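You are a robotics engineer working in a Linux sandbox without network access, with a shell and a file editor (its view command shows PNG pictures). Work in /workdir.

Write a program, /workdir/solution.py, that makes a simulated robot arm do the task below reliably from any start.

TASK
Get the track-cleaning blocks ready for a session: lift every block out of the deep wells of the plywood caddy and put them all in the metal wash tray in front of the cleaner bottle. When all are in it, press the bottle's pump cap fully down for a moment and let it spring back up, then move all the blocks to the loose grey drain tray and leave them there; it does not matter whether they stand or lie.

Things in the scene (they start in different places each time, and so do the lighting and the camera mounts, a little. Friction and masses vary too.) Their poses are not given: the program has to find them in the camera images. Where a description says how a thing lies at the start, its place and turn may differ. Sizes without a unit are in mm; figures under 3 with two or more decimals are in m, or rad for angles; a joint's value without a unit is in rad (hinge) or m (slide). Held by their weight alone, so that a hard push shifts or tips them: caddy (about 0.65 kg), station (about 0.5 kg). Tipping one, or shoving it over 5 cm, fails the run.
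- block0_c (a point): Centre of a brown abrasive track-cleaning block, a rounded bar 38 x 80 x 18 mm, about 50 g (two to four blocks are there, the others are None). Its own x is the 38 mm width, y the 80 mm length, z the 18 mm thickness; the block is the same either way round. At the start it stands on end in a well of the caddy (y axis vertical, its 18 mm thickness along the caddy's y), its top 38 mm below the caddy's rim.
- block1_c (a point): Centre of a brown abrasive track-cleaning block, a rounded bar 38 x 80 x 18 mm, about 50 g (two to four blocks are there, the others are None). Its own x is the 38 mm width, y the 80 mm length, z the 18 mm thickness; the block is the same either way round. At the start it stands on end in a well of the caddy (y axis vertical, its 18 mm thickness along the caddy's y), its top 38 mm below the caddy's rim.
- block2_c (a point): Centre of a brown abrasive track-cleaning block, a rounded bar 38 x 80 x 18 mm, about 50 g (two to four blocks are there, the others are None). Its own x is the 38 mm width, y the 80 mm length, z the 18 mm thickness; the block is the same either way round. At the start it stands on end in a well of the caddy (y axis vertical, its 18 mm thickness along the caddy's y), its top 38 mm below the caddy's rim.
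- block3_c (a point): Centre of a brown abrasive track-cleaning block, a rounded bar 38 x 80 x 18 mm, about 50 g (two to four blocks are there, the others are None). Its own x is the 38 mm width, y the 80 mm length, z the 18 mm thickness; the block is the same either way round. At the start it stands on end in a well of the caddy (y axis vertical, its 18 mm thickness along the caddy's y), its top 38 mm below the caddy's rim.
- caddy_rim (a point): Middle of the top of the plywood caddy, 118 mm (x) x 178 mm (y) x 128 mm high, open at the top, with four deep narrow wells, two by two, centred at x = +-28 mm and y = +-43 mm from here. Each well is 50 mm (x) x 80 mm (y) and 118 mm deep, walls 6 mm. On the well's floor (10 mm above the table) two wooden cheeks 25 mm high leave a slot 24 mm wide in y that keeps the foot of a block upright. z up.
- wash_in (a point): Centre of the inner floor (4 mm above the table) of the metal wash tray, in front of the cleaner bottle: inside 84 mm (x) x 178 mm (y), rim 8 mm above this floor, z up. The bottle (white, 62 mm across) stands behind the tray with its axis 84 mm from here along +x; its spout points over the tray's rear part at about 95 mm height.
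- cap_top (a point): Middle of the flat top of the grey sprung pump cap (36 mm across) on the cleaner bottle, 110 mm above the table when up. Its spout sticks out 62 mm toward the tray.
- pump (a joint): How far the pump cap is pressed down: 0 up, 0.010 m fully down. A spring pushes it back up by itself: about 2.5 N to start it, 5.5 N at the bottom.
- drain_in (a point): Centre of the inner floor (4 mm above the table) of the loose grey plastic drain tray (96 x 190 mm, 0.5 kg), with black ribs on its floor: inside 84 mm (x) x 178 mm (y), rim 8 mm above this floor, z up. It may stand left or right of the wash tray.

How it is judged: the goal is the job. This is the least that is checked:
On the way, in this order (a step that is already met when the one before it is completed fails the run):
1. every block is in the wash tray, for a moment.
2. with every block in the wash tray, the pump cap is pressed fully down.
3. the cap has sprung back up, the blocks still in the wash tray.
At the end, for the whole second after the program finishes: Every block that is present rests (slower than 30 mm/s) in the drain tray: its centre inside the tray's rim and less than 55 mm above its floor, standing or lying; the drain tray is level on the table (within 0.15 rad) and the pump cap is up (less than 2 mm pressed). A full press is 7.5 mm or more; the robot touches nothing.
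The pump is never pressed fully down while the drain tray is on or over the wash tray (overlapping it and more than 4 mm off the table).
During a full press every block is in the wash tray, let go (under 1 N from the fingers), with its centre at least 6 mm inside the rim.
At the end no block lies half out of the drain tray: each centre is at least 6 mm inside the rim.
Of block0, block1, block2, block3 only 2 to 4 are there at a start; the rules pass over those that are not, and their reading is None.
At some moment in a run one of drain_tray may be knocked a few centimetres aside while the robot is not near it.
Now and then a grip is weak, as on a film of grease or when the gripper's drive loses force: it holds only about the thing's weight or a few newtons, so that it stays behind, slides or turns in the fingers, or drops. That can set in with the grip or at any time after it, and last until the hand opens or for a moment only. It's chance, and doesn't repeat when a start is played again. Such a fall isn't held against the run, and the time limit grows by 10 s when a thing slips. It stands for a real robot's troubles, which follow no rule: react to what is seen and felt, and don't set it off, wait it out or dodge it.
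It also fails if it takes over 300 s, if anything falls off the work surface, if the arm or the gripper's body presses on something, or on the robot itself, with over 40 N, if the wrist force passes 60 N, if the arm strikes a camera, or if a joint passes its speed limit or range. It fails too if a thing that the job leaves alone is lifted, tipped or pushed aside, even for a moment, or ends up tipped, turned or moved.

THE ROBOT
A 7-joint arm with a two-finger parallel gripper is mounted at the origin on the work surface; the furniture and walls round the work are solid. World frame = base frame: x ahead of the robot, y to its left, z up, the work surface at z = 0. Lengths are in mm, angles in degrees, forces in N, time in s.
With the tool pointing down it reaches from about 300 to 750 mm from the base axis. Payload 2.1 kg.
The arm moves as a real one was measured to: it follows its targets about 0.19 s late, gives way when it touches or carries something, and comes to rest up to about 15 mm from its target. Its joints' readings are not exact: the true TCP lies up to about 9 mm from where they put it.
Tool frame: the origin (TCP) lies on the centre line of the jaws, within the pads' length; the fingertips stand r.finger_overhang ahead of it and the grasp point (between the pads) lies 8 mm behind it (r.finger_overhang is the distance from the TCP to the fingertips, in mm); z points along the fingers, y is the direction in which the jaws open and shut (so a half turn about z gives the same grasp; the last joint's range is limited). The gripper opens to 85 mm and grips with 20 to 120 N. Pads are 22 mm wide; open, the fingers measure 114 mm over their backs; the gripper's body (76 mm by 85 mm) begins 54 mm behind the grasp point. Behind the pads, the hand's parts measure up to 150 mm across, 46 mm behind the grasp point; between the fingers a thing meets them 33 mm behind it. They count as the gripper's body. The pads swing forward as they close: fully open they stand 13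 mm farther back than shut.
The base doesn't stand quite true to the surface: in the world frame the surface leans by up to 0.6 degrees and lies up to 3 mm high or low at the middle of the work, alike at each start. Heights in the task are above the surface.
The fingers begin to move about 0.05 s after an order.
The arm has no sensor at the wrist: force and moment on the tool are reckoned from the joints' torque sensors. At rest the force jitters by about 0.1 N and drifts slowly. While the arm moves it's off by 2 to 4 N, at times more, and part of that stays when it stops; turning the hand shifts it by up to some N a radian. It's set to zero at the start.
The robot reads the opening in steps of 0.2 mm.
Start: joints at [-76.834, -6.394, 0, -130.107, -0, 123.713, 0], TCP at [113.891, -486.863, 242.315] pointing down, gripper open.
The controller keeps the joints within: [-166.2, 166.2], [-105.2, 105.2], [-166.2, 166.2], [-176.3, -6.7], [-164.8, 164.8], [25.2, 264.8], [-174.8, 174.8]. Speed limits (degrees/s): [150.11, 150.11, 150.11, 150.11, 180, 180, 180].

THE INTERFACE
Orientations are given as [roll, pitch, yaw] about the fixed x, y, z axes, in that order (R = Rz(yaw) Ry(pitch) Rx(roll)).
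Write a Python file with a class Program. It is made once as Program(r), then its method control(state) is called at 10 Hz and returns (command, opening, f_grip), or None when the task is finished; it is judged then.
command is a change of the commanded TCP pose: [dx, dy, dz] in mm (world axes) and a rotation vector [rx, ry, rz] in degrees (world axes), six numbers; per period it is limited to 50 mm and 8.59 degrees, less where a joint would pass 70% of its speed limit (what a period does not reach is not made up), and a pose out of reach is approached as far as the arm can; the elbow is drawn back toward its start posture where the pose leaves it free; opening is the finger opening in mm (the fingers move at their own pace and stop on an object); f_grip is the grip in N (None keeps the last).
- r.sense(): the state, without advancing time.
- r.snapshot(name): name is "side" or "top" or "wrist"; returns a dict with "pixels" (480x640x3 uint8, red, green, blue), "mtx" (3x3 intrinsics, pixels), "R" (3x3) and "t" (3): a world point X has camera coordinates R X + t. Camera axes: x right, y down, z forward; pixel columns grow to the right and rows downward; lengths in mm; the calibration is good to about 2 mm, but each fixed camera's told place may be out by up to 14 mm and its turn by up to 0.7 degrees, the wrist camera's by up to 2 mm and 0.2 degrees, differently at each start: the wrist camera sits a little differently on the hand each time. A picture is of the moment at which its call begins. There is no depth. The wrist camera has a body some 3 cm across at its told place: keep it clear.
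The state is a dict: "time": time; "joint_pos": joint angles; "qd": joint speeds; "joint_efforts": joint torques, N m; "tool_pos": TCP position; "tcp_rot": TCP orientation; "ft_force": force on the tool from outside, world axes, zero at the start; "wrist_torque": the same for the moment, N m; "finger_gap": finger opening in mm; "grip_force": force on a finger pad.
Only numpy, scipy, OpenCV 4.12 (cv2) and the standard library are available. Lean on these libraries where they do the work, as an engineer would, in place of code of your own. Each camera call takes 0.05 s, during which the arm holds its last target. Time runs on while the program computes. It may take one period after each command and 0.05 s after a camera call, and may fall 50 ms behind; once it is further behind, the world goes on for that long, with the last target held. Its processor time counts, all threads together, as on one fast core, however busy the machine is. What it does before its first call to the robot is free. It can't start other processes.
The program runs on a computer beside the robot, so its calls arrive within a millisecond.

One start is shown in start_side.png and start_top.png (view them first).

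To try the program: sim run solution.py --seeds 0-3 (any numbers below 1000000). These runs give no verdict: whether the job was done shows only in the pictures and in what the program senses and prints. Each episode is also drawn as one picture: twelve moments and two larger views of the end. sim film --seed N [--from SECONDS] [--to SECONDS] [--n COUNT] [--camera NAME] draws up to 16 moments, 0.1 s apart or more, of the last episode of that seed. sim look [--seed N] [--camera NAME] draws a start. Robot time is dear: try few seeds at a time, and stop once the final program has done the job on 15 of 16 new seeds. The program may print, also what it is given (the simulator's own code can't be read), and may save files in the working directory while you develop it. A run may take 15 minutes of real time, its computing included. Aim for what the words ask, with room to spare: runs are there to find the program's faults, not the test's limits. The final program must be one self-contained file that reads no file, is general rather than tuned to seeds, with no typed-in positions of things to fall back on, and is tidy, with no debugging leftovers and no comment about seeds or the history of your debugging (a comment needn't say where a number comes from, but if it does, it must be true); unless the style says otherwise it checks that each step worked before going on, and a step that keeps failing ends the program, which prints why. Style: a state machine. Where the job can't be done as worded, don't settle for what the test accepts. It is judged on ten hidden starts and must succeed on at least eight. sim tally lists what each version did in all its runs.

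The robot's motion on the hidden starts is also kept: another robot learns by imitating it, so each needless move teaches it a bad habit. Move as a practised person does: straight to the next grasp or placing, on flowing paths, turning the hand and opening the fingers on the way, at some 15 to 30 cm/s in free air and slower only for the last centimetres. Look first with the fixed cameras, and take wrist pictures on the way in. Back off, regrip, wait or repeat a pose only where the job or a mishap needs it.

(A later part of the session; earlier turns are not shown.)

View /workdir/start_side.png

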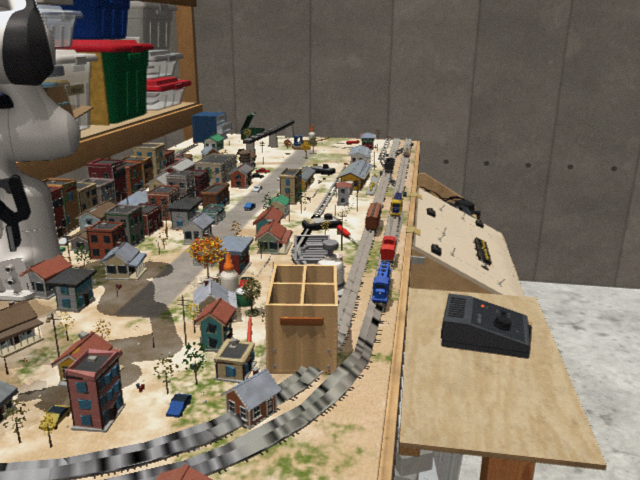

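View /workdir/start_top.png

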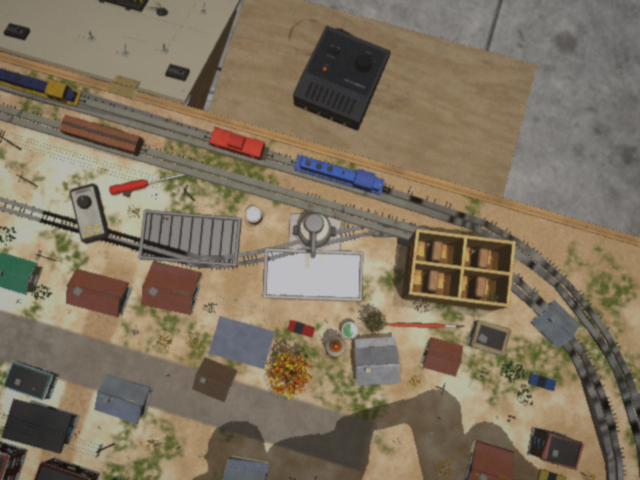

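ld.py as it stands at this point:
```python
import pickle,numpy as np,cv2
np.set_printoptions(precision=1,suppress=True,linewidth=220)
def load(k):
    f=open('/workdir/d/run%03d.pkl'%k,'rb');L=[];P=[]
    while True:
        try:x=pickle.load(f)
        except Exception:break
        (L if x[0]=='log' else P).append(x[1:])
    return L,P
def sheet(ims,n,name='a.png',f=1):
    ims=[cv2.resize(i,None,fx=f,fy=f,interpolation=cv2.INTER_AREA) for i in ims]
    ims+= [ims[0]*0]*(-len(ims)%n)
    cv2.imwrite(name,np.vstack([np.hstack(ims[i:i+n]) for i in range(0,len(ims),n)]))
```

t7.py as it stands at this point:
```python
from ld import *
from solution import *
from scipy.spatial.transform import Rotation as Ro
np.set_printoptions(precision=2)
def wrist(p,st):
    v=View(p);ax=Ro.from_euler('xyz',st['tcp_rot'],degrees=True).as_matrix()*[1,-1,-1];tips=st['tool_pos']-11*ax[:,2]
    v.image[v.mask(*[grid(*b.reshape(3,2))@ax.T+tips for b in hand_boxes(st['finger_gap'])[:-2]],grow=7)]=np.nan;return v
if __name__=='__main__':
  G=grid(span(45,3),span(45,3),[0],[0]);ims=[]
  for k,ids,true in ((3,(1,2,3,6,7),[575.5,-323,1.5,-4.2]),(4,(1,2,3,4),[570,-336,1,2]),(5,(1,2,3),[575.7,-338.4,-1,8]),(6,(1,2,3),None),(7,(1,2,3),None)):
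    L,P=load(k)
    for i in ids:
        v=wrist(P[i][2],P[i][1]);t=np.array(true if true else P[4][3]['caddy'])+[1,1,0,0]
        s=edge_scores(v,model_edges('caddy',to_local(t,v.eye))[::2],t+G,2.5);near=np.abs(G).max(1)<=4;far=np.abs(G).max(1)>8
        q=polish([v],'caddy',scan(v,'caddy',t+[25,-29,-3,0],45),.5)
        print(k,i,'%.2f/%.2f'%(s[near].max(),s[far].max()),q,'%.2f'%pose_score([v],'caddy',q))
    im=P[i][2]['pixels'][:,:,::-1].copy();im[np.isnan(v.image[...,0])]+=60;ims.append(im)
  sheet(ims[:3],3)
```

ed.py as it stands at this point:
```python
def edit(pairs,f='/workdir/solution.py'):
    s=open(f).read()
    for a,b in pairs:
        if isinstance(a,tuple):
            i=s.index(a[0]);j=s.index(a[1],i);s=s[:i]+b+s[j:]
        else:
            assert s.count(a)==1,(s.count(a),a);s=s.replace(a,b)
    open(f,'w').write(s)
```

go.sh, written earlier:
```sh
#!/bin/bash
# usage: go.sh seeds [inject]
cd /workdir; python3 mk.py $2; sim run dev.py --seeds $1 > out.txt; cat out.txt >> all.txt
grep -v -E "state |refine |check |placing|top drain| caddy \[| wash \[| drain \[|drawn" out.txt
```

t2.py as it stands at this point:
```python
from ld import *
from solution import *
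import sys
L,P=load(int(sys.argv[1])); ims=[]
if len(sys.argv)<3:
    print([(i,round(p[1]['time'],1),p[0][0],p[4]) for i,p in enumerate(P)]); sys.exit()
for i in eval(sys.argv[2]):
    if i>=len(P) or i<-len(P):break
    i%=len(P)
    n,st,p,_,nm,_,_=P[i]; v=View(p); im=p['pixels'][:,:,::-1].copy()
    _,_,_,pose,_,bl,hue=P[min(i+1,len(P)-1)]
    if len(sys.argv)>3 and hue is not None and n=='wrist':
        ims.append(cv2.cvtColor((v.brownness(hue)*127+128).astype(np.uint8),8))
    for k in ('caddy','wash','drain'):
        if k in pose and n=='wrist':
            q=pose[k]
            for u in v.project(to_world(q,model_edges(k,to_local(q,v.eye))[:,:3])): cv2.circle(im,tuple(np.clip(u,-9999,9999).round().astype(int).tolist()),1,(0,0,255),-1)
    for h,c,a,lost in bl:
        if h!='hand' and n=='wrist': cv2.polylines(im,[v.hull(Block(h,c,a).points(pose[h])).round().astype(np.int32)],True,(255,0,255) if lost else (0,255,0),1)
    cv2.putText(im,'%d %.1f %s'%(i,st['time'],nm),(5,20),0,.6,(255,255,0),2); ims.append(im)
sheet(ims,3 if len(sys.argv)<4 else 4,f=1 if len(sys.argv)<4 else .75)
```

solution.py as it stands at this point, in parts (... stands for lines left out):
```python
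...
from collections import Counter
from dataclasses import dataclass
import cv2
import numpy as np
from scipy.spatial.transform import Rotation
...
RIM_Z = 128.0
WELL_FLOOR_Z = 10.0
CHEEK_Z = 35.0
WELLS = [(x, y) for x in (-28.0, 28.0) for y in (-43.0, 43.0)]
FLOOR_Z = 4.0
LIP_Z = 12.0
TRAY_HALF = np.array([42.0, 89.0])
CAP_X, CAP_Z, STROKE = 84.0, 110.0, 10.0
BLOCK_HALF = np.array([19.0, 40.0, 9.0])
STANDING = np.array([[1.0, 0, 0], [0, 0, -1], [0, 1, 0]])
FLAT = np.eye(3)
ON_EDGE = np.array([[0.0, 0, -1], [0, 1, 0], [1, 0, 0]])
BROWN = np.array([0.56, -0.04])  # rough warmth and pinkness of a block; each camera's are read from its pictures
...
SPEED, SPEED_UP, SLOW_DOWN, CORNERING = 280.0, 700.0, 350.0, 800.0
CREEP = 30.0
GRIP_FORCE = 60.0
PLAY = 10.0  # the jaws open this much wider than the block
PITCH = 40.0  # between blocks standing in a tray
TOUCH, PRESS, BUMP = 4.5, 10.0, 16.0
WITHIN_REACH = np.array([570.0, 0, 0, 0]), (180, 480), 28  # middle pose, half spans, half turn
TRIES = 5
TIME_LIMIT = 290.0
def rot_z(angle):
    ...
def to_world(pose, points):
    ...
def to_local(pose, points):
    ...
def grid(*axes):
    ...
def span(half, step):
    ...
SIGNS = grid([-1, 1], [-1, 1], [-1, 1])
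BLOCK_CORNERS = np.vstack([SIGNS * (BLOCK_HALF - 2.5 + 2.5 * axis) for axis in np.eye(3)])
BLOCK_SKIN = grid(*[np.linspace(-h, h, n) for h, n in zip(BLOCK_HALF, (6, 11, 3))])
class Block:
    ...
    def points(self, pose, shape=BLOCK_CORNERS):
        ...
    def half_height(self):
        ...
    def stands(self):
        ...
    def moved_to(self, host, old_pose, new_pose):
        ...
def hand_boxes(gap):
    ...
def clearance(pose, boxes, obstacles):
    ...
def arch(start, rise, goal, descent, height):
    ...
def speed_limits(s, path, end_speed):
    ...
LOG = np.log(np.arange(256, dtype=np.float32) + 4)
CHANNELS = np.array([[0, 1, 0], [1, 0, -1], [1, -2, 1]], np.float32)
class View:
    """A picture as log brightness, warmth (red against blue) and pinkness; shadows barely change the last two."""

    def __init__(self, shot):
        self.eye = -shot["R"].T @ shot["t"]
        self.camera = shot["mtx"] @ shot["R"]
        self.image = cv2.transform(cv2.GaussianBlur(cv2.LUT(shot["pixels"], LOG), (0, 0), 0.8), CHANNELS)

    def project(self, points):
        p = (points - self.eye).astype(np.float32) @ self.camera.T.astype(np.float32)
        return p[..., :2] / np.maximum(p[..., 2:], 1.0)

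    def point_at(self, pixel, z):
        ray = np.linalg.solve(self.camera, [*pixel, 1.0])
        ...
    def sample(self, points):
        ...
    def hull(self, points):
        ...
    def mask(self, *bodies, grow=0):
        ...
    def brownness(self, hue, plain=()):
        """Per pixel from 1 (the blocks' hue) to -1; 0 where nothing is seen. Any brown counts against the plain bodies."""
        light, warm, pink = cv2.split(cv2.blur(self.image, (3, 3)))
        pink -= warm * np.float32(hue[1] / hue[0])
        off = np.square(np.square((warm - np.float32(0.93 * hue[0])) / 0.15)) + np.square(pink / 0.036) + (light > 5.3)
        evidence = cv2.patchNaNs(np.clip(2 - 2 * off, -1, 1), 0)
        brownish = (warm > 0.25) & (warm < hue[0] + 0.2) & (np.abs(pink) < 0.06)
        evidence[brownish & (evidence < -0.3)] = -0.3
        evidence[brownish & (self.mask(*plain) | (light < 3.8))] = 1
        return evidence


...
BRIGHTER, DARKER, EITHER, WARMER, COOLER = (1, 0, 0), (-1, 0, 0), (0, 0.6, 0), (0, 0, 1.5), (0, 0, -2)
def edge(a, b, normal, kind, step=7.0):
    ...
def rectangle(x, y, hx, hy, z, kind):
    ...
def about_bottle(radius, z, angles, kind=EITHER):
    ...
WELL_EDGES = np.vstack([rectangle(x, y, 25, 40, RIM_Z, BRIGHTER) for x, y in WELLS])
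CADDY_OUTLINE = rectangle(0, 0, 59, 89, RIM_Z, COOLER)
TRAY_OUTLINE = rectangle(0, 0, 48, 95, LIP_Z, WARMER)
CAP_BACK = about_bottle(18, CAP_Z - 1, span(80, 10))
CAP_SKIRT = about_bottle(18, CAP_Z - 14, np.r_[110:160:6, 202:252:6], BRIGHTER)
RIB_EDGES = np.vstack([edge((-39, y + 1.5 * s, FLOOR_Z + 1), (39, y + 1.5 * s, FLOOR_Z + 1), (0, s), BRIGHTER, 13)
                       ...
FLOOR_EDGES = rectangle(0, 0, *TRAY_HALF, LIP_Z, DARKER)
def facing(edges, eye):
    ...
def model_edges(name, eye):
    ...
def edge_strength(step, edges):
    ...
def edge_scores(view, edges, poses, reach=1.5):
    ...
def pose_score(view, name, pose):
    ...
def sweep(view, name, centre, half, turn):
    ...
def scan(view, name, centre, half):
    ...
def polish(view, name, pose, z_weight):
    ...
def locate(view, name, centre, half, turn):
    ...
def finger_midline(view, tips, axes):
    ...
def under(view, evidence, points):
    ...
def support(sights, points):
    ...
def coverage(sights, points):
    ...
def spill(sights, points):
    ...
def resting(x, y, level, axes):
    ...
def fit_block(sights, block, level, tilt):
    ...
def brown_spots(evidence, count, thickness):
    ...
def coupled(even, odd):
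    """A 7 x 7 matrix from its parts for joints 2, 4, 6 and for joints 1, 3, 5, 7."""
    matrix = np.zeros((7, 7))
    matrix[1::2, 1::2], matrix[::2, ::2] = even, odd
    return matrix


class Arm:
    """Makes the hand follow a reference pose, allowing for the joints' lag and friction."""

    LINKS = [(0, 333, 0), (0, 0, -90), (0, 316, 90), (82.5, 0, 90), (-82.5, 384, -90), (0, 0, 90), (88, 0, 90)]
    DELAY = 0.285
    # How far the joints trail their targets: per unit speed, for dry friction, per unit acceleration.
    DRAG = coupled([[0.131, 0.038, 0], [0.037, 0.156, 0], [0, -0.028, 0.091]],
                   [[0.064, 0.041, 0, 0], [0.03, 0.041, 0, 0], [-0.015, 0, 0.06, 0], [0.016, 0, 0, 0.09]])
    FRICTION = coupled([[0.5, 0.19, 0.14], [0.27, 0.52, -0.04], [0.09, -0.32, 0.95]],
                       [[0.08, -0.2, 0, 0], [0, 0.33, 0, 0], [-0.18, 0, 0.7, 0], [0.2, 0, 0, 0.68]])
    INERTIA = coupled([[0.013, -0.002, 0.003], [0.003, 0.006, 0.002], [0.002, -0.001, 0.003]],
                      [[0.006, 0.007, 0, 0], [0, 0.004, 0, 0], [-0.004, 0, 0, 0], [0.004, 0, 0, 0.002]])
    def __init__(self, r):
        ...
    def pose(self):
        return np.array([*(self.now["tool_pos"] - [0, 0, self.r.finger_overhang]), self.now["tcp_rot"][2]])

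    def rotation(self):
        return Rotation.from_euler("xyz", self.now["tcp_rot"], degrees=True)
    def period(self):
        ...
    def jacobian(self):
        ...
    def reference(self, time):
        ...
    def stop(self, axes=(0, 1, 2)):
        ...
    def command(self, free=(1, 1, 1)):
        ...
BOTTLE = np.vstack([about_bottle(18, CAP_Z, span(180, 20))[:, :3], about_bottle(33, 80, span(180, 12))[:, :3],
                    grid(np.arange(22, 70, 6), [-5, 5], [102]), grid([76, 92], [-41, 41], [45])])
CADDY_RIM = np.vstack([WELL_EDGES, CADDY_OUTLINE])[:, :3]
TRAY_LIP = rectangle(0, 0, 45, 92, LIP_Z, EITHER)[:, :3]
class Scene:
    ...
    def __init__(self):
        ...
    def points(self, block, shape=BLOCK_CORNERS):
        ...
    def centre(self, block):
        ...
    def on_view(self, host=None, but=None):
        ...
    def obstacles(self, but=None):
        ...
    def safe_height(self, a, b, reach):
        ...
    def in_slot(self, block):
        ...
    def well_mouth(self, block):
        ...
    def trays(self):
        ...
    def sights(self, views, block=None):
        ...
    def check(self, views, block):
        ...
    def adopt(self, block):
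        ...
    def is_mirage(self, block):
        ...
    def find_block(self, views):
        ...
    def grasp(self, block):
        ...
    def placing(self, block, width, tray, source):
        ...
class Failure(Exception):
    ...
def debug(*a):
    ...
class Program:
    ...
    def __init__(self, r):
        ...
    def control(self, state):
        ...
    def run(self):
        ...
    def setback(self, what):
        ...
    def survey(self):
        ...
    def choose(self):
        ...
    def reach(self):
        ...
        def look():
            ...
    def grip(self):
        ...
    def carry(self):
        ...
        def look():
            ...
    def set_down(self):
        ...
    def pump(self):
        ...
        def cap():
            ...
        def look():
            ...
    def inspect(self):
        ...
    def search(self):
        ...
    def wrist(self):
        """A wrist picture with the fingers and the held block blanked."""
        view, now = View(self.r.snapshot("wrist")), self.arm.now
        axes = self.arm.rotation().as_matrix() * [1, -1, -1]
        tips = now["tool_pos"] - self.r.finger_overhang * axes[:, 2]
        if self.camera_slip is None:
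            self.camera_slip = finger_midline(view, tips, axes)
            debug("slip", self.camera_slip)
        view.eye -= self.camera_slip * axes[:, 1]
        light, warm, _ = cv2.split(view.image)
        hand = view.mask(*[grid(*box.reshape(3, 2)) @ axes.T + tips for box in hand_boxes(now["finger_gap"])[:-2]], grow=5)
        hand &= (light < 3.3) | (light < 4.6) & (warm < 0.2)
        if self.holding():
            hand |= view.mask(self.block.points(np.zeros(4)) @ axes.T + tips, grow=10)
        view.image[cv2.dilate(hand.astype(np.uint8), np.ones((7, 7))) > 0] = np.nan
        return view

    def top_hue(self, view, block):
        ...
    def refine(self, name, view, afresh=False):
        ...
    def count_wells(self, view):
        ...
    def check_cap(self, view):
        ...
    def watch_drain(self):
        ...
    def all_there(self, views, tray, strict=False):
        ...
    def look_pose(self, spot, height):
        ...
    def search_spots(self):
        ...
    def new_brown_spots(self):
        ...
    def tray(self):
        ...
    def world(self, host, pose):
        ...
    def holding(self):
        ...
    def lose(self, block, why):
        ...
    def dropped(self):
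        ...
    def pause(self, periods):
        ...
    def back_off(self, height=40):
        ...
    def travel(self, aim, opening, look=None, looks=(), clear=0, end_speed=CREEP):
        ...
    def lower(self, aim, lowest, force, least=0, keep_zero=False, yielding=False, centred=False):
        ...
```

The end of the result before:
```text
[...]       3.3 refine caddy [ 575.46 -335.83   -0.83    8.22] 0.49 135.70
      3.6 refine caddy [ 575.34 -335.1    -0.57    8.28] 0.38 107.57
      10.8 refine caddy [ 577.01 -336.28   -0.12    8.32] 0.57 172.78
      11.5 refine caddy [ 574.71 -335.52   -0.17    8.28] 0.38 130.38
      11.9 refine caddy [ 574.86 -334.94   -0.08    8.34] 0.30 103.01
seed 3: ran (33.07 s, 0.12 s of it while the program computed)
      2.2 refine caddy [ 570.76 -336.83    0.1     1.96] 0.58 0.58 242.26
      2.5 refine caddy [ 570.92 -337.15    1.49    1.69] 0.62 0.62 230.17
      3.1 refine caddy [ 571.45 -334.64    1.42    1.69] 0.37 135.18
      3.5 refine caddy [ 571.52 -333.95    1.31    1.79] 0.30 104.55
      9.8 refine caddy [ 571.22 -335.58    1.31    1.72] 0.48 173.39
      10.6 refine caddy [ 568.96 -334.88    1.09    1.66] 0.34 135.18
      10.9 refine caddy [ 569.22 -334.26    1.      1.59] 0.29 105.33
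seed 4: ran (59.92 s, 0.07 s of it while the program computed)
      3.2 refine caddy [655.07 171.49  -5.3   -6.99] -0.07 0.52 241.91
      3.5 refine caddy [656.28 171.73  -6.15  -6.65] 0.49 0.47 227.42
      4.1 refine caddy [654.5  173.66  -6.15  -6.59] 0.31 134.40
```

```bash
cd /workdir; awk '/^seed 1/,/^seed 3/' out.txt | tail -32 | head -22; python3 t2.py 13 "[-5,-4,-3,-2]" e; cat > t8.py <<'E'
from ld import *
from solution import *
from scipy.spatial.transform import Rotation as Ro
from t7 import wrist
np.set_printoptions(precision=2)
for k in (13,14,15,16):
  L,P=load(k)
  for name in ('caddy','wash','drain'):
    R=[]
    for i,(n,st,p,pose,nm,bl,hue) in enumerate(P[:-1]):
        if n=='wrist' and not np.allclose(pose[name],P[i+1][3][name]) and np.linalg.norm(st['tool_pos'][:2]-pose[name][:2])<170:
            q=polish(wrist(p,st),name,P[i+1][3][name],3.);R.append([*q,*(st['tool_pos']-q[:3])])
    R=np.array(R)
    if len(R)>3:
        A=np.c_[np.ones(len(R)),R[:,6]-R[:,6].mean(),R[:,5]];w=np.linalg.lstsq(A,R[:,:3],rcond=None)[0]
        print(k,name,len(R),w[0],'per100 z',w[1]*100,'per100 y',w[2]*100,'res',(R[:,:3]-A@w).std(0),R[:,:3].std(0))
E
python3 t8.py
```

View /workdir/a.png

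```text
      29.2 check drain [ 1.78 23.25 44.  ] [ 0. -1.  0.] 1.02 0.97 0.15
      29.8 state set_down
      30.4 set [ 0.02  0.07 -2.07 -0.02] True
      30.6 state choose
      30.6 state inspect
      32.2 refine drain [645.33 179.47  -1.68  -3.3 ] 0.53 0.53 188.67
      32.2 check drain [ -0.17 -54.38  44.  ] [ 2. -2.  0.] 1.02 0.95 0.00
      32.2 check drain [ 1.78 22.45 44.  ] [0. 1. 0.] 1.03 0.97 0.23
    32.1 s: a block has moved in the drain tray
      32.2 state choose
      32.2 state search
      34.2 refine drain [647.45 178.44  -1.76  -3.25] 0.61 0.61 263.91
      34.2 check drain [  0.83 -55.98  44.  ] [ 0. -1.  0.] 1.03 0.94 0.00
      34.2 check caddy [-28. -43.  50.] [-4. -4.  0.] 0.00 0.00 0.00
      34.2 check caddy [-28.  43.  50.] [-4. -4.  0.] 0.00 0.00 0.00
      34.2 check caddy [ 28. -43.  50.] [-4. -4.  0.] 0.00 0.00 0.00
      34.2 check caddy [28. 43. 50.] [-4. -4.  0.] 0.00 0.00 0.00
      34.4 found 0.84 [644.13 201.64  43.29] [-0.18  0.98  0.02] 4511.54 1.04 0.94 0.22
      34.4 found 0.84 [651.07 201.14  40.84] [0. 1. 0.] 4001.00 1.04 0.95 0.20
      34.4 found 0.84 [650.65 201.89  40.84] [0. 1. 0.] 3991.00 1.04 0.95 0.23
      34.4 found 0.84 [650.82 201.9   40.84] [0. 1. 0.] 3985.00 1.04 0.95 0.22
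      34.4 found 0.84 [644.21 201.9   43.01] [-0.16  0.99  0.01] 4437.50 1.04 0.94 0.20
13 caddy 7 [ 576.06 -336.86   -0.07] per100 z [ 0.27 -2.26 -0.87] per100 y [1.64 0.35 1.21] res [0.15 0.18 0.12] [0.61 1.19 0.51]
13 wash 9 [557.77 -38.47  -1.86] per100 z [ 0.71 -1.61  0.22] per100 y [1.96 0.64 1.05] res [0.09 0.49 0.19] [0.77 1.08 0.48]
13 drain 7 [645.23 178.91  -2.72] per100 z [ 1.12 -2.01  0.65] per100 y [ 2.61 -0.03 -0.25] res [0.44 0.42 0.33] [1.72 0.73 0.37]
14 caddy 7 [ 570.34 -335.23    0.96] per100 z [-0.06 -2.04 -0.26] per100 y [2.38 0.   0.79] res [0.23 0.16 0.35] [0.95 1.08 0.46]
14 wash 9 [543.1  -63.34   0.1 ] per100 z [ 0.7  -1.81  0.68] per100 y [2.14 1.06 0.86] res [0.02 0.6  0.31] [0.79 1.34 0.44]
14 drain 5 [693.1  184.74  -0.82] per100 z [ 1.52 -1.74  0.53] per100 y [ 2.05  0.83 -0.01] res [0.08 0.2  0.21] [0.82 0.54 0.22]
15 caddy 7 [658.86 120.1   -3.16] per100 z [ 1.8  -1.07 -0.38] per100 y [ 2.74  0.76 -0.24] res [0.69 0.19 0.47] [1.14 0.73 0.51]
15 wash 11 [550.84 -86.44  -1.67] per100 z [ 0.85 -2.22 -0.09] per100 y [2.08 0.46 0.27] res [0.13 0.58 0.43] [1.78 1.08 0.46]
15 drain 5 [ 586.43 -305.61   -1.46] per100 z [-1.23 -4.83 -0.48] per100 y [3.04 0.55 0.35] res [0.18 0.19 0.18] [1.1  0.51 0.21]
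16 caddy 13 [656.01 172.87  -6.05] per100 z [ 1.95 -1.13 -0.2 ] per100 y [ 2.95  0.41 -0.01] res [0.92 0.57 0.3 ] [1.54 0.89 0.31]
16 wash 18 [565.87 -55.41  -4.83] per100 z [ 0.85 -1.76 -0.85] per100 y [1.79 1.   0.8 ] res [0.45 1.69 0.38] [1.59 1.82 0.56]
16 drain 9 [ 586.07 -325.52   -4.6 ] per100 z [-0.17 -4.07 -0.25] per100 y [ 2.57 -0.16  0.35] res [0.22 0.2  0.26] [1.38 0.52 0.32]
```

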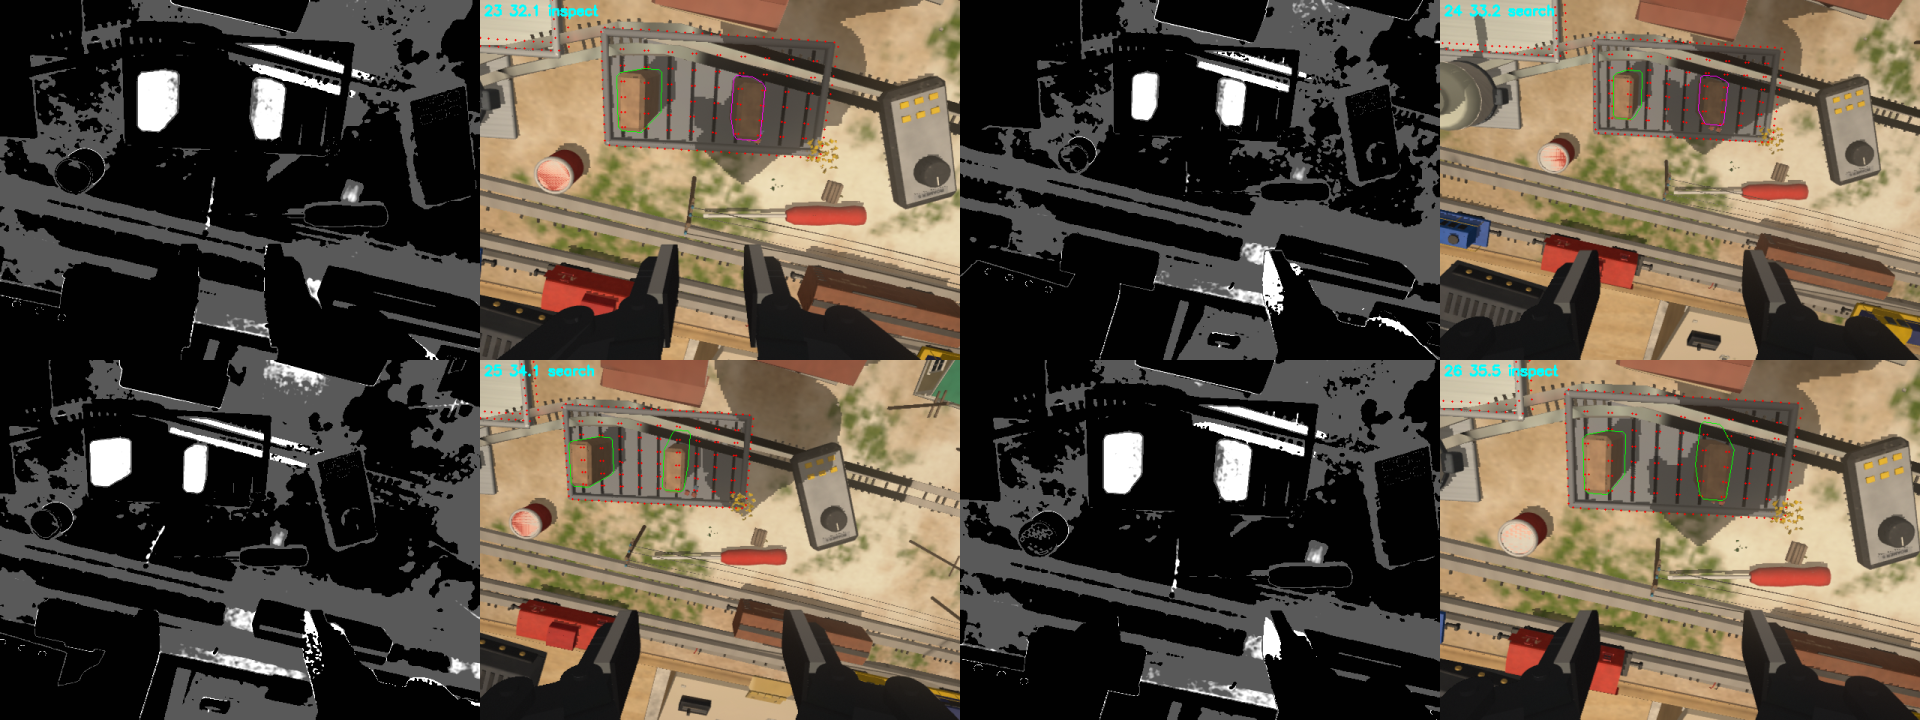

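```bash
cd /workdir; python3 - <<'E'
from ed import edit
edit([
("brownish = (warm > 0.25) & (warm < hue[0] + 0.2) & (np.abs(pink) < 0.06)","brownish = (warm > 0.58 * hue[0]) & (warm < hue[0] + 0.2) & (np.abs(pink) < 0.06) & (light > 3.4)"),
("+ (light > 5.3)\n","\n        off += 2 * ((light > 5.3) | (light < 3.4))\n"),
("0.036) \n","0.036)\n"),
("    DELAY = 0.285\n","    DELAY = 0.285\n    # The hand's true turn against the one that the joints report, measured with the wrist camera.\n    SKEW = Rotation.from_rotvec([1.05, 0.35, -1.25], degrees=True)\n"),
('''self.now["tcp_rot"][2]])

    def rotation(self):
        return Rotation''','''self.rotation().as_euler("xyz", degrees=True)[2]])

    def rotation(self):
        return self.SKEW * Rotation'''),
("        axes = self.arm.rotation().as_matrix() * [1, -1, -1]\n","        view.turn(Arm.SKEW.as_matrix(), now[\"tool_pos\"])\n        axes = self.arm.rotation().as_matrix() * [1, -1, -1]\n"),
("    def project(self",'''    def turn(self, rotation, about):
        self.eye, self.camera = about + rotation @ (self.eye - about), self.camera @ rotation.T

    def project(self'''),
])
E
sed -i "s/v=View(p); im=p/v=View(p); n=='wrist' and v.turn(Arm.SKEW.as_matrix(),st['tool_pos']); im=p/; s/v.brownness(hue)/v.brownness(hue,[to_world(pose[n],TRAY_LIP) for n in ('wash','drain')])/" t2.py
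./go.sh 8-13; grep -E "^seed.*ran|refine caddy" out.txt | head -20
```

```text
seed 8: ran (46.2 s, 0.25 s of it while the program computed)
  peaks (forces smoothed over 0.04 s; joint_speed as a share of its limit): {'wrist_N': 10.52, 'joint_speed': 0.33}
  printed:
    record 17
      0.2 [ 0.73 -0.07  0.73 -0.07  0.73 -0.07  0.8  -0.3 ] 3
      3.4 slip -0.30
      3.7 hue -0.21 [ 0.65 -0.06] [ 0.66 -0.06] [ 0.66 -0.06]
      6.0 grip [ 1.79 -0.42 -7.45 -0.37] 15.94
      9.2 set [ 1.42 -0.33  1.25 -0.11] True
      12.9 grip [ 2.06 -0.67 -7.3   0.12] 15.94
      16.1 set [ 1.37  0.02  1.03 -0.1 ] True
      19.9 grip [ 2.28 -0.06 -7.14 -0.1 ] 15.94
      22.9 set [ 0.58  0.09  0.27 -0.06] True
      25.6 press True 8.98 [-0.94  0.62 -8.98  0.15]
      26.1 cap -2.00 0.81 0.81
      27.6 grip [-2.13  0.73 -2.3  -0.22] 16.97
      30.9 set [ 0.72  0.76  1.1  -0.3 ] True
      34.0 grip [ 0.26 -1.36 -1.75 -0.12] 16.77
      37.0 set [0.34 0.24 1.45 0.49] True
      39.8 grip [ 0.33 -0.64  0.81 -0.24] 16.77
      43.2 set [ 0.57 -0.25  1.97  0.23] True
    Done: all 3 blocks are washed and in the drain tray.
seed 9: ran (33.79 s, 0.74 s of it while the program computed)
  peaks (forces smoothed over 0.04 s; joint_speed as a share of its limit): {'wrist_N': 31.33, 'joint_speed': 0.38}
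  printed:
    record 19
      0.2 [ 0.63 -0.04  0.63 -0.04  0.63 -0.04  0.63 -0.05] 4
      2.3 slip 0.00
      2.7 hue -0.24 [ 0.54 -0.06] [ 0.54 -0.06] [ 0.54 -0.06] [ 0.54 -0.06]
      2.7 RECOUNT False [-28. -43.  50.]
      4.8 grip [ 0.93 -1.75 -8.09 -0.21] 15.94
      8.4 set [ 1.75 -0.37 -1.7   0.02] True
      12.3 grip [ 2.   -1.03 -7.73  0.39] 15.94
    13.9 s: a block has moved in the wash tray
      16.2 found 2.17 [559.33  -0.07  43.05] [-0.05  1.    0.02] 1394.23 1.04 0.67 0.00
      16.2 found 2.17 [560.82   0.09  43.45] [-0.07  1.    0.03] 1436.54 1.04 0.68 0.00
      16.2 found 2.17 [561.07   0.19  43.8 ] [-0.1   0.99  0.03] 1435.58 1.04 0.68 0.00
      16.2 found 2.17 [559.11   0.44  43.04] [ 0.05  1.   -0.02] 1385.58 1.04 0.67 0.00
      16.2 found 2.17 [833.5  243.94  42.17] [0. 1. 0.] 818.69 0.18 0.94 0.00
      16.2 spots
      18.2 found 2.17 [559.82   3.38  43.22] [ 0.04  0.99 -0.11] 1659.62 1.04 0.70 0.00
      18.2 found 2.17 [560.94   3.51  43.95] [-0.09  0.99  0.12] 1662.50 1.04 0.70 0.00
      18.2 found 2.17 [560.15   3.54  43.25] [ 0.04  0.99 -0.11] 1676.92 1.04 0.71 0.00
      18.2 found 2.17 [560.26   4.24  43.32] [ 0.04  0.99 -0.12] 1683.65 1.04 0.71 0.00
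      18.2 found 2.17 [840.71 262.24  21.17] [1. 0. 0.] 712.50 0.17 0.96 0.00
      18.3 spots
      21.1 found 22.17 [828.61 245.32  62.17] [0. 1. 0.] 579.27 0.15 0.95 0.02
      21.1 found 2.17 [834.74 246.44  42.17] [0. 1. 0.] 545.22 0.19 0.86 0.02
      21.1 found 22.17 [849.3  260.7   41.17] [1. 0. 0.] 544.43 0.13 0.95 0.03
      21.1 found 2.17 [859.43 264.82  21.17] [1. 0. 0.] 505.77 0.15 0.91 0.03
      21.1 found 2.17 [868.99 254.37  11.17] [0. 0. 1.] 445.61 0.16 0.76 0.01
      21.1 spots [565.41   1.88  20.  ]
      23.7 found 2.17 [558.28  -0.61  42.17] [0. 1. 0.] 1337.00 1.04 0.65 0.00
      23.7 found 2.17 [557.79  -0.89  42.17] [0. 1. 0.] 1334.00 1.04 0.65 0.00
      23.7 found 2.17 [558.15  -1.22  42.17] [0. 1. 0.] 1326.00 1.04 0.65 0.00
      23.7 found 2.17 [834.66 243.23  42.17] [0. 1. 0.] 1324.67 0.29 0.92 0.02
      23.7 found 2.17 [837.21 240.69  42.7 ] [ 0.    0.99 -0.11] 1330.74 0.26 0.95 0.02
    28.4 s: the block met something on its way
    29.4 s: the block met something on its way
    30.3 s: the block met something on its way
    31.4 s: the block met something on its way
    32.4 s: the block met something on its way
    Stopped: the block met something on its way, 5 times
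seed 10: ran (53.48 s, 0.38 s of it while the program computed)
  peaks (forces smoothed over 0.04 s; joint_speed as a share of its limit): {'wrist_N': 13.52, 'joint_speed': 0.34}
  printed:
    record 20
      0.2 [ 0.79 -0.19  0.65 -0.03  0.65 -0.04  0.64 -0.04] 3
      3.4 slip -0.70
      3.7 hue -0.21 [ 0.58 -0.07] [ 0.58 -0.07] [ 0.58 -0.07]
      6.2 grip [ 2.08  0.48 -6.3  -0.19] 15.94
      9.6 set [ 1.31 -1.02  2.14  0.19] True
      13.4 grip [ 2.   -0.1  -5.68  0.06] 15.94
    13.8 s: the block slipped out of the fingers
      18.9 grip [ 1.29  0.31 -5.71  0.24] 15.94
      22.2 set [ 1.26  0.05  1.76 -0.03] True
      26.0 grip [ 1.53  0.29 -6.34 -0.07] 15.94
      29.3 set [ 1.49  0.24  1.66 -0.  ] True
      32.1 press True 7.37 [-1.33 -0.01 -7.37  0.09]
      32.6 cap -3.00 0.74 0.74
      34.0 grip [-3.04  0.16  0.53 -0.19] 16.56
      37.5 set [ 0.74 -0.32  3.3   0.43] True
      40.6 grip [-0.06 -1.12 -1.94 -0.16] 16.97
      43.9 set [0.77 0.11 2.25 0.43] True
      47.0 grip [ 0.04 -1.04  0.63 -0.21] 16.77
      50.5 set [ 0.71 -0.16  2.81  0.39] True
    Done: all 3 blocks are washed and in the drain tray.
seed 11: ran (69.23 s, 1.18 s of it while the program computed)
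  peaks (forces smoothed over 0.04 s; joint_speed as a share of its limit): {'wrist_N': 14.92, 'joint_speed': 0.5}
  printed:
    record 18
      0.2 [ 0.6  -0.02  0.6  -0.    0.6  -0.01  0.61 -0.02] 4
      3.2 slip 0.70
      3.6 hue -0.19 [ 0.51 -0.02] [ 0.51 -0.02] [ 0.51 -0.02] [ 0.51 -0.02]
      5.8 grip [ 1.76 -0.89 -6.05 -0.25] 15.94
      8.9 set [0.37 0.47 1.75 0.02] True
      12.8 grip [ 2.25 -0.48 -5.62 -0.12] 15.94
      16.1 set [1.64 0.06 1.45 0.13] True
      19.9 grip [ 2.18  0.3  -5.58 -0.34] 15.94
      23.4 set [0.53 0.24 1.13 0.06] True
      27.3 grip [ 1.53 -0.09 -5.86 -0.39] 15.94
      30.6 set [ 1.23 -0.17  0.84  0.35] True
      33.4 press True 7.48 [-0.88  1.06 -7.48  0.  ]
      33.8 cap -4.00 0.88 0.88
      35.1 grip [-2.65  0.2   0.66  0.17] 16.56
      37.9 set [-0.23 -0.37  0.4  -0.1 ] True
      41.1 grip [ -3.7    2.07 -13.39   0.27] 0.00
    41.1 s: the fingers missed the block
    42.0 s: a block is not where it was
      44.8 found 17.69 [559.19  21.87  26.69] [0. 0. 1.] 12184.73 1.02 0.99 0.38
      44.8 found 17.69 [559.29  23.7   26.69] [0. 0. 1.] 12183.96 1.02 0.99 0.38
      44.8 found 17.69 [559.6   17.9   26.69] [0. 0. 1.] 12166.26 1.02 0.99 0.39
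      44.8 found 17.69 [559.2   12.76  26.69] [0. 0. 1.] 12166.13 1.02 0.99 0.38
      44.8 found 17.69 [559.97  24.28  26.69] [0. 0. 1.] 12043.00 1.02 0.98 0.39
      44.8 adopted table [559.19  21.87  31.  ] [0. 0. 1.]
      45.0 found 17.69 [555.46 -89.42  26.69] [0. 0. 1.] 10972.00 1.01 0.95 0.20
      45.0 found -2.31 [556.28 -95.31   6.69] [0. 0. 1.] 10967.00 1.03 0.99 0.20
      45.0 found -2.31 [556.27 -95.38   6.69] [0. 0. 1.] 10960.00 1.03 0.99 0.20
      45.0 found -2.31 [556.57 -95.02   6.69] [0. 0. 1.] 10948.00 1.02 0.99 0.20
      45.0 found -2.31 [556.61 -95.02   6.69] [0. 0. 1.] 10944.00 1.02 0.99 0.20
      45.2 found -2.31 [559.97 -13.11   6.69] [0. 0. 1.] 4535.00 0.42 0.99 0.01
      45.2 found -2.31 [559.22 -32.04   6.69] [0. 0. 1.] 4532.00 0.42 0.99 0.01
      45.2 found 17.69 [557.91 -14.36  26.69] [0. 0. 1.] 4403.00 0.39 0.96 0.00
      45.2 found 17.69 [558.55 -14.    26.69] [0. 0. 1.] 4380.00 0.39 0.96 0.00
      45.2 found 17.69 [555.34 -44.59  54.58] [-0.72  0.54 -0.43] 4335.58 0.38 0.99 0.01
      48.4 grip [-2.13  0.97  1.61  0.35] 37.26
      52.5 set [-0.09  0.81  3.45 -0.68] True
    54.4 s: a block is not where it was
      57.8 found -2.31 [560.25  53.5    6.69] [0. 0. 1.] 10721.17 1.03 0.99 0.00
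      57.8 found -2.31 [560.19  53.38   6.69] [0. 0. 1.] 10705.13 1.03 0.99 0.00
      57.8 found -2.31 [560.54  53.97   6.69] [0. 0. 1.] 10662.90 1.02 0.99 0.00
      57.8 found -2.31 [559.99  53.83   6.69] [0. 0. 1.] 10639.54 1.02 0.99 0.00
      57.8 found 17.69 [559.    52.57  26.69] [0. 0. 1.] 10124.78 1.02 0.93 0.00
      57.8 adopted table [560.25  53.5   11.  ] [0. 0. 1.]
      61.0 grip [-1.74  0.5   2.11  0.27] 36.85
      64.6 set [ 0.25  1.08  2.84 -0.16] True
      67.9 grip [ 1.61 -1.36  7.6  -0.11] 36.23
    Stopped: no room for the block in the drain tray
seed 12: ran (48.16 s, 0.21 s of it while the program computed)
  peaks (forces smoothed over 0.04 s; joint_speed as a share of its limit): {'wrist_N': 14.13, 'joint_speed': 0.31}
  printed:
    record 21
      0.2 [ 0.59 -0.03  0.59 -0.04  0.59 -0.03  0.73 -0.26] 3
      2.2 slip 0.10
      2.5 hue -0.25 [ 0.48 -0.04] [ 0.46 -0.03] [ 0.48 -0.04]
      4.7 grip [ 1.1  -1.83 -8.32  0.24] 15.94
      8.1 set [ 1.43 -0.52 -2.56  0.05] True
      12.2 grip [ 2.17  0.41 -8.58  0.37] 15.94
      15.7 set [ 0.78 -0.5  -0.54 -0.04] True
      19.8 grip [ 2.85 -0.73 -8.38  0.27] 15.94
      23.1 set [ 0.94 -0.48 -0.18 -0.04] True
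      26.0 press True 11.54 [ -0.21  -0.08 -11.54   0.12]
      26.5 cap -2.00 0.84 0.84
      28.0 grip [-2.1   0.82 -1.98 -0.17] 16.77
      31.5 set [ 1.15 -1.46 -2.86  0.03] True
      34.6 grip [0.01 0.75 1.22 0.03] 16.15
      38.3 set [ 1.83 -0.64 -6.74 -0.07] True
      41.5 grip [ 0.04  0.68  0.59 -0.01] 16.77
      45.2 set [ 1.02 -0.47 -2.18 -0.05] True
    Done: all 3 blocks are washed and in the drain tray.
seed 13: ran (46.63 s, 0.07 s of it while the program computed)
  peaks (forces smoothed over 0.04 s; joint_speed as a share of its limit): {'wrist_N': 13.7, 'joint_speed': 0.31}
  printed:
    record 22
      0.1 [ 0.59 -0.05  0.57 -0.05  0.58 -0.05  0.69 -0.13] 3
      2.2 slip 1.10
      2.5 hue -0.12 [ 0.49 -0.05] [ 0.48 -0.05] [ 0.49 -0.05]
      4.6 grip [ 1.33 -1.69 -8.24  0.21] 15.94
      8.0 set [ 1.16 -0.67 -1.16  0.07] True
      12.0 grip [ 2.23 -0.07 -8.06  0.1 ] 15.94
      15.4 set [ 0.8  -0.26 -0.82 -0.  ] True
      19.5 grip [ 2.74 -0.92 -8.24  0.2 ] 15.94
      22.9 set [ 1.54 -0.77 -0.16 -0.02] True
      25.9 press True 11.13 [ -1.3    0.06 -11.13   0.12]
      26.3 cap -3.00 0.78 0.78
      27.8 grip [-2.15  0.55 -2.11 -0.14] 16.77
      31.1 set [ 0.22 -1.14 -2.66  0.09] True
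      34.2 grip [-0.66  0.74  1.09  0.13] 16.56
      37.3 set [-0.22 -0.11 -2.76 -0.11] True
      40.2 grip [-0.29  0.74 -1.76  0.15] 16.77
      43.6 set [-0.05 -0.56 -2.69 -0.  ] True
    Done: all 3 blocks are washed and in the drain tray.
6 run
seed 8: ran (46.2 s, 0.25 s of it while the program computed)
      3.4 refine caddy [652.28 191.2   -1.44   6.39] 0.57 0.57 237.71
      3.7 refine caddy [652.27 191.92  -2.8    6.48] 0.66 0.65 226.48
      4.3 refine caddy [650.28 191.67  -3.14   6.53] 0.30 132.62
      4.7 refine caddy [650.95 191.83  -3.4    6.67] 0.21 100.39
      10.6 refine caddy [652.77 192.52  -3.38   6.62] 0.40 173.65
      11.3 refine caddy [650.31 191.79  -3.26   6.56] 0.59 130.87
      11.7 refine caddy [649.93 191.78  -3.1    6.63] 0.45 101.57
      17.6 refine caddy [652.27 192.4   -3.39   6.79] 0.40 174.96
      18.3 refine caddy [649.76 191.36  -3.75   6.85] 0.33 138.29
      18.6 refine caddy [650.25 191.57  -4.     7.09] 0.26 102.87
seed 9: ran (33.79 s, 0.74 s of it while the program computed)
      2.3 refine caddy [ 574.8  -314.84   -0.23    5.18] 0.07 0.70 243.60
      2.7 refine caddy [ 574.03 -314.4     0.38    5.11] 0.81 0.81 230.91
      3.3 refine caddy [ 574.46 -313.92   -0.02    5.28] 0.57 142.29
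      3.6 refine caddy [ 574.88 -313.6    -0.06    5.31] 0.42 105.28
      9.9 refine caddy [ 573.77 -316.17   -0.06    5.29] 0.31 178.18
      10.6 refine caddy [ 574.2  -314.96   -0.01    5.38] 0.44 140.19
      11.0 refine caddy [ 574.53 -314.76    0.05    5.31] 0.34 106.00
      26.4 refine caddy [ 574.12 -314.65    0.43    4.89] 0.78 0.78 263.36
```

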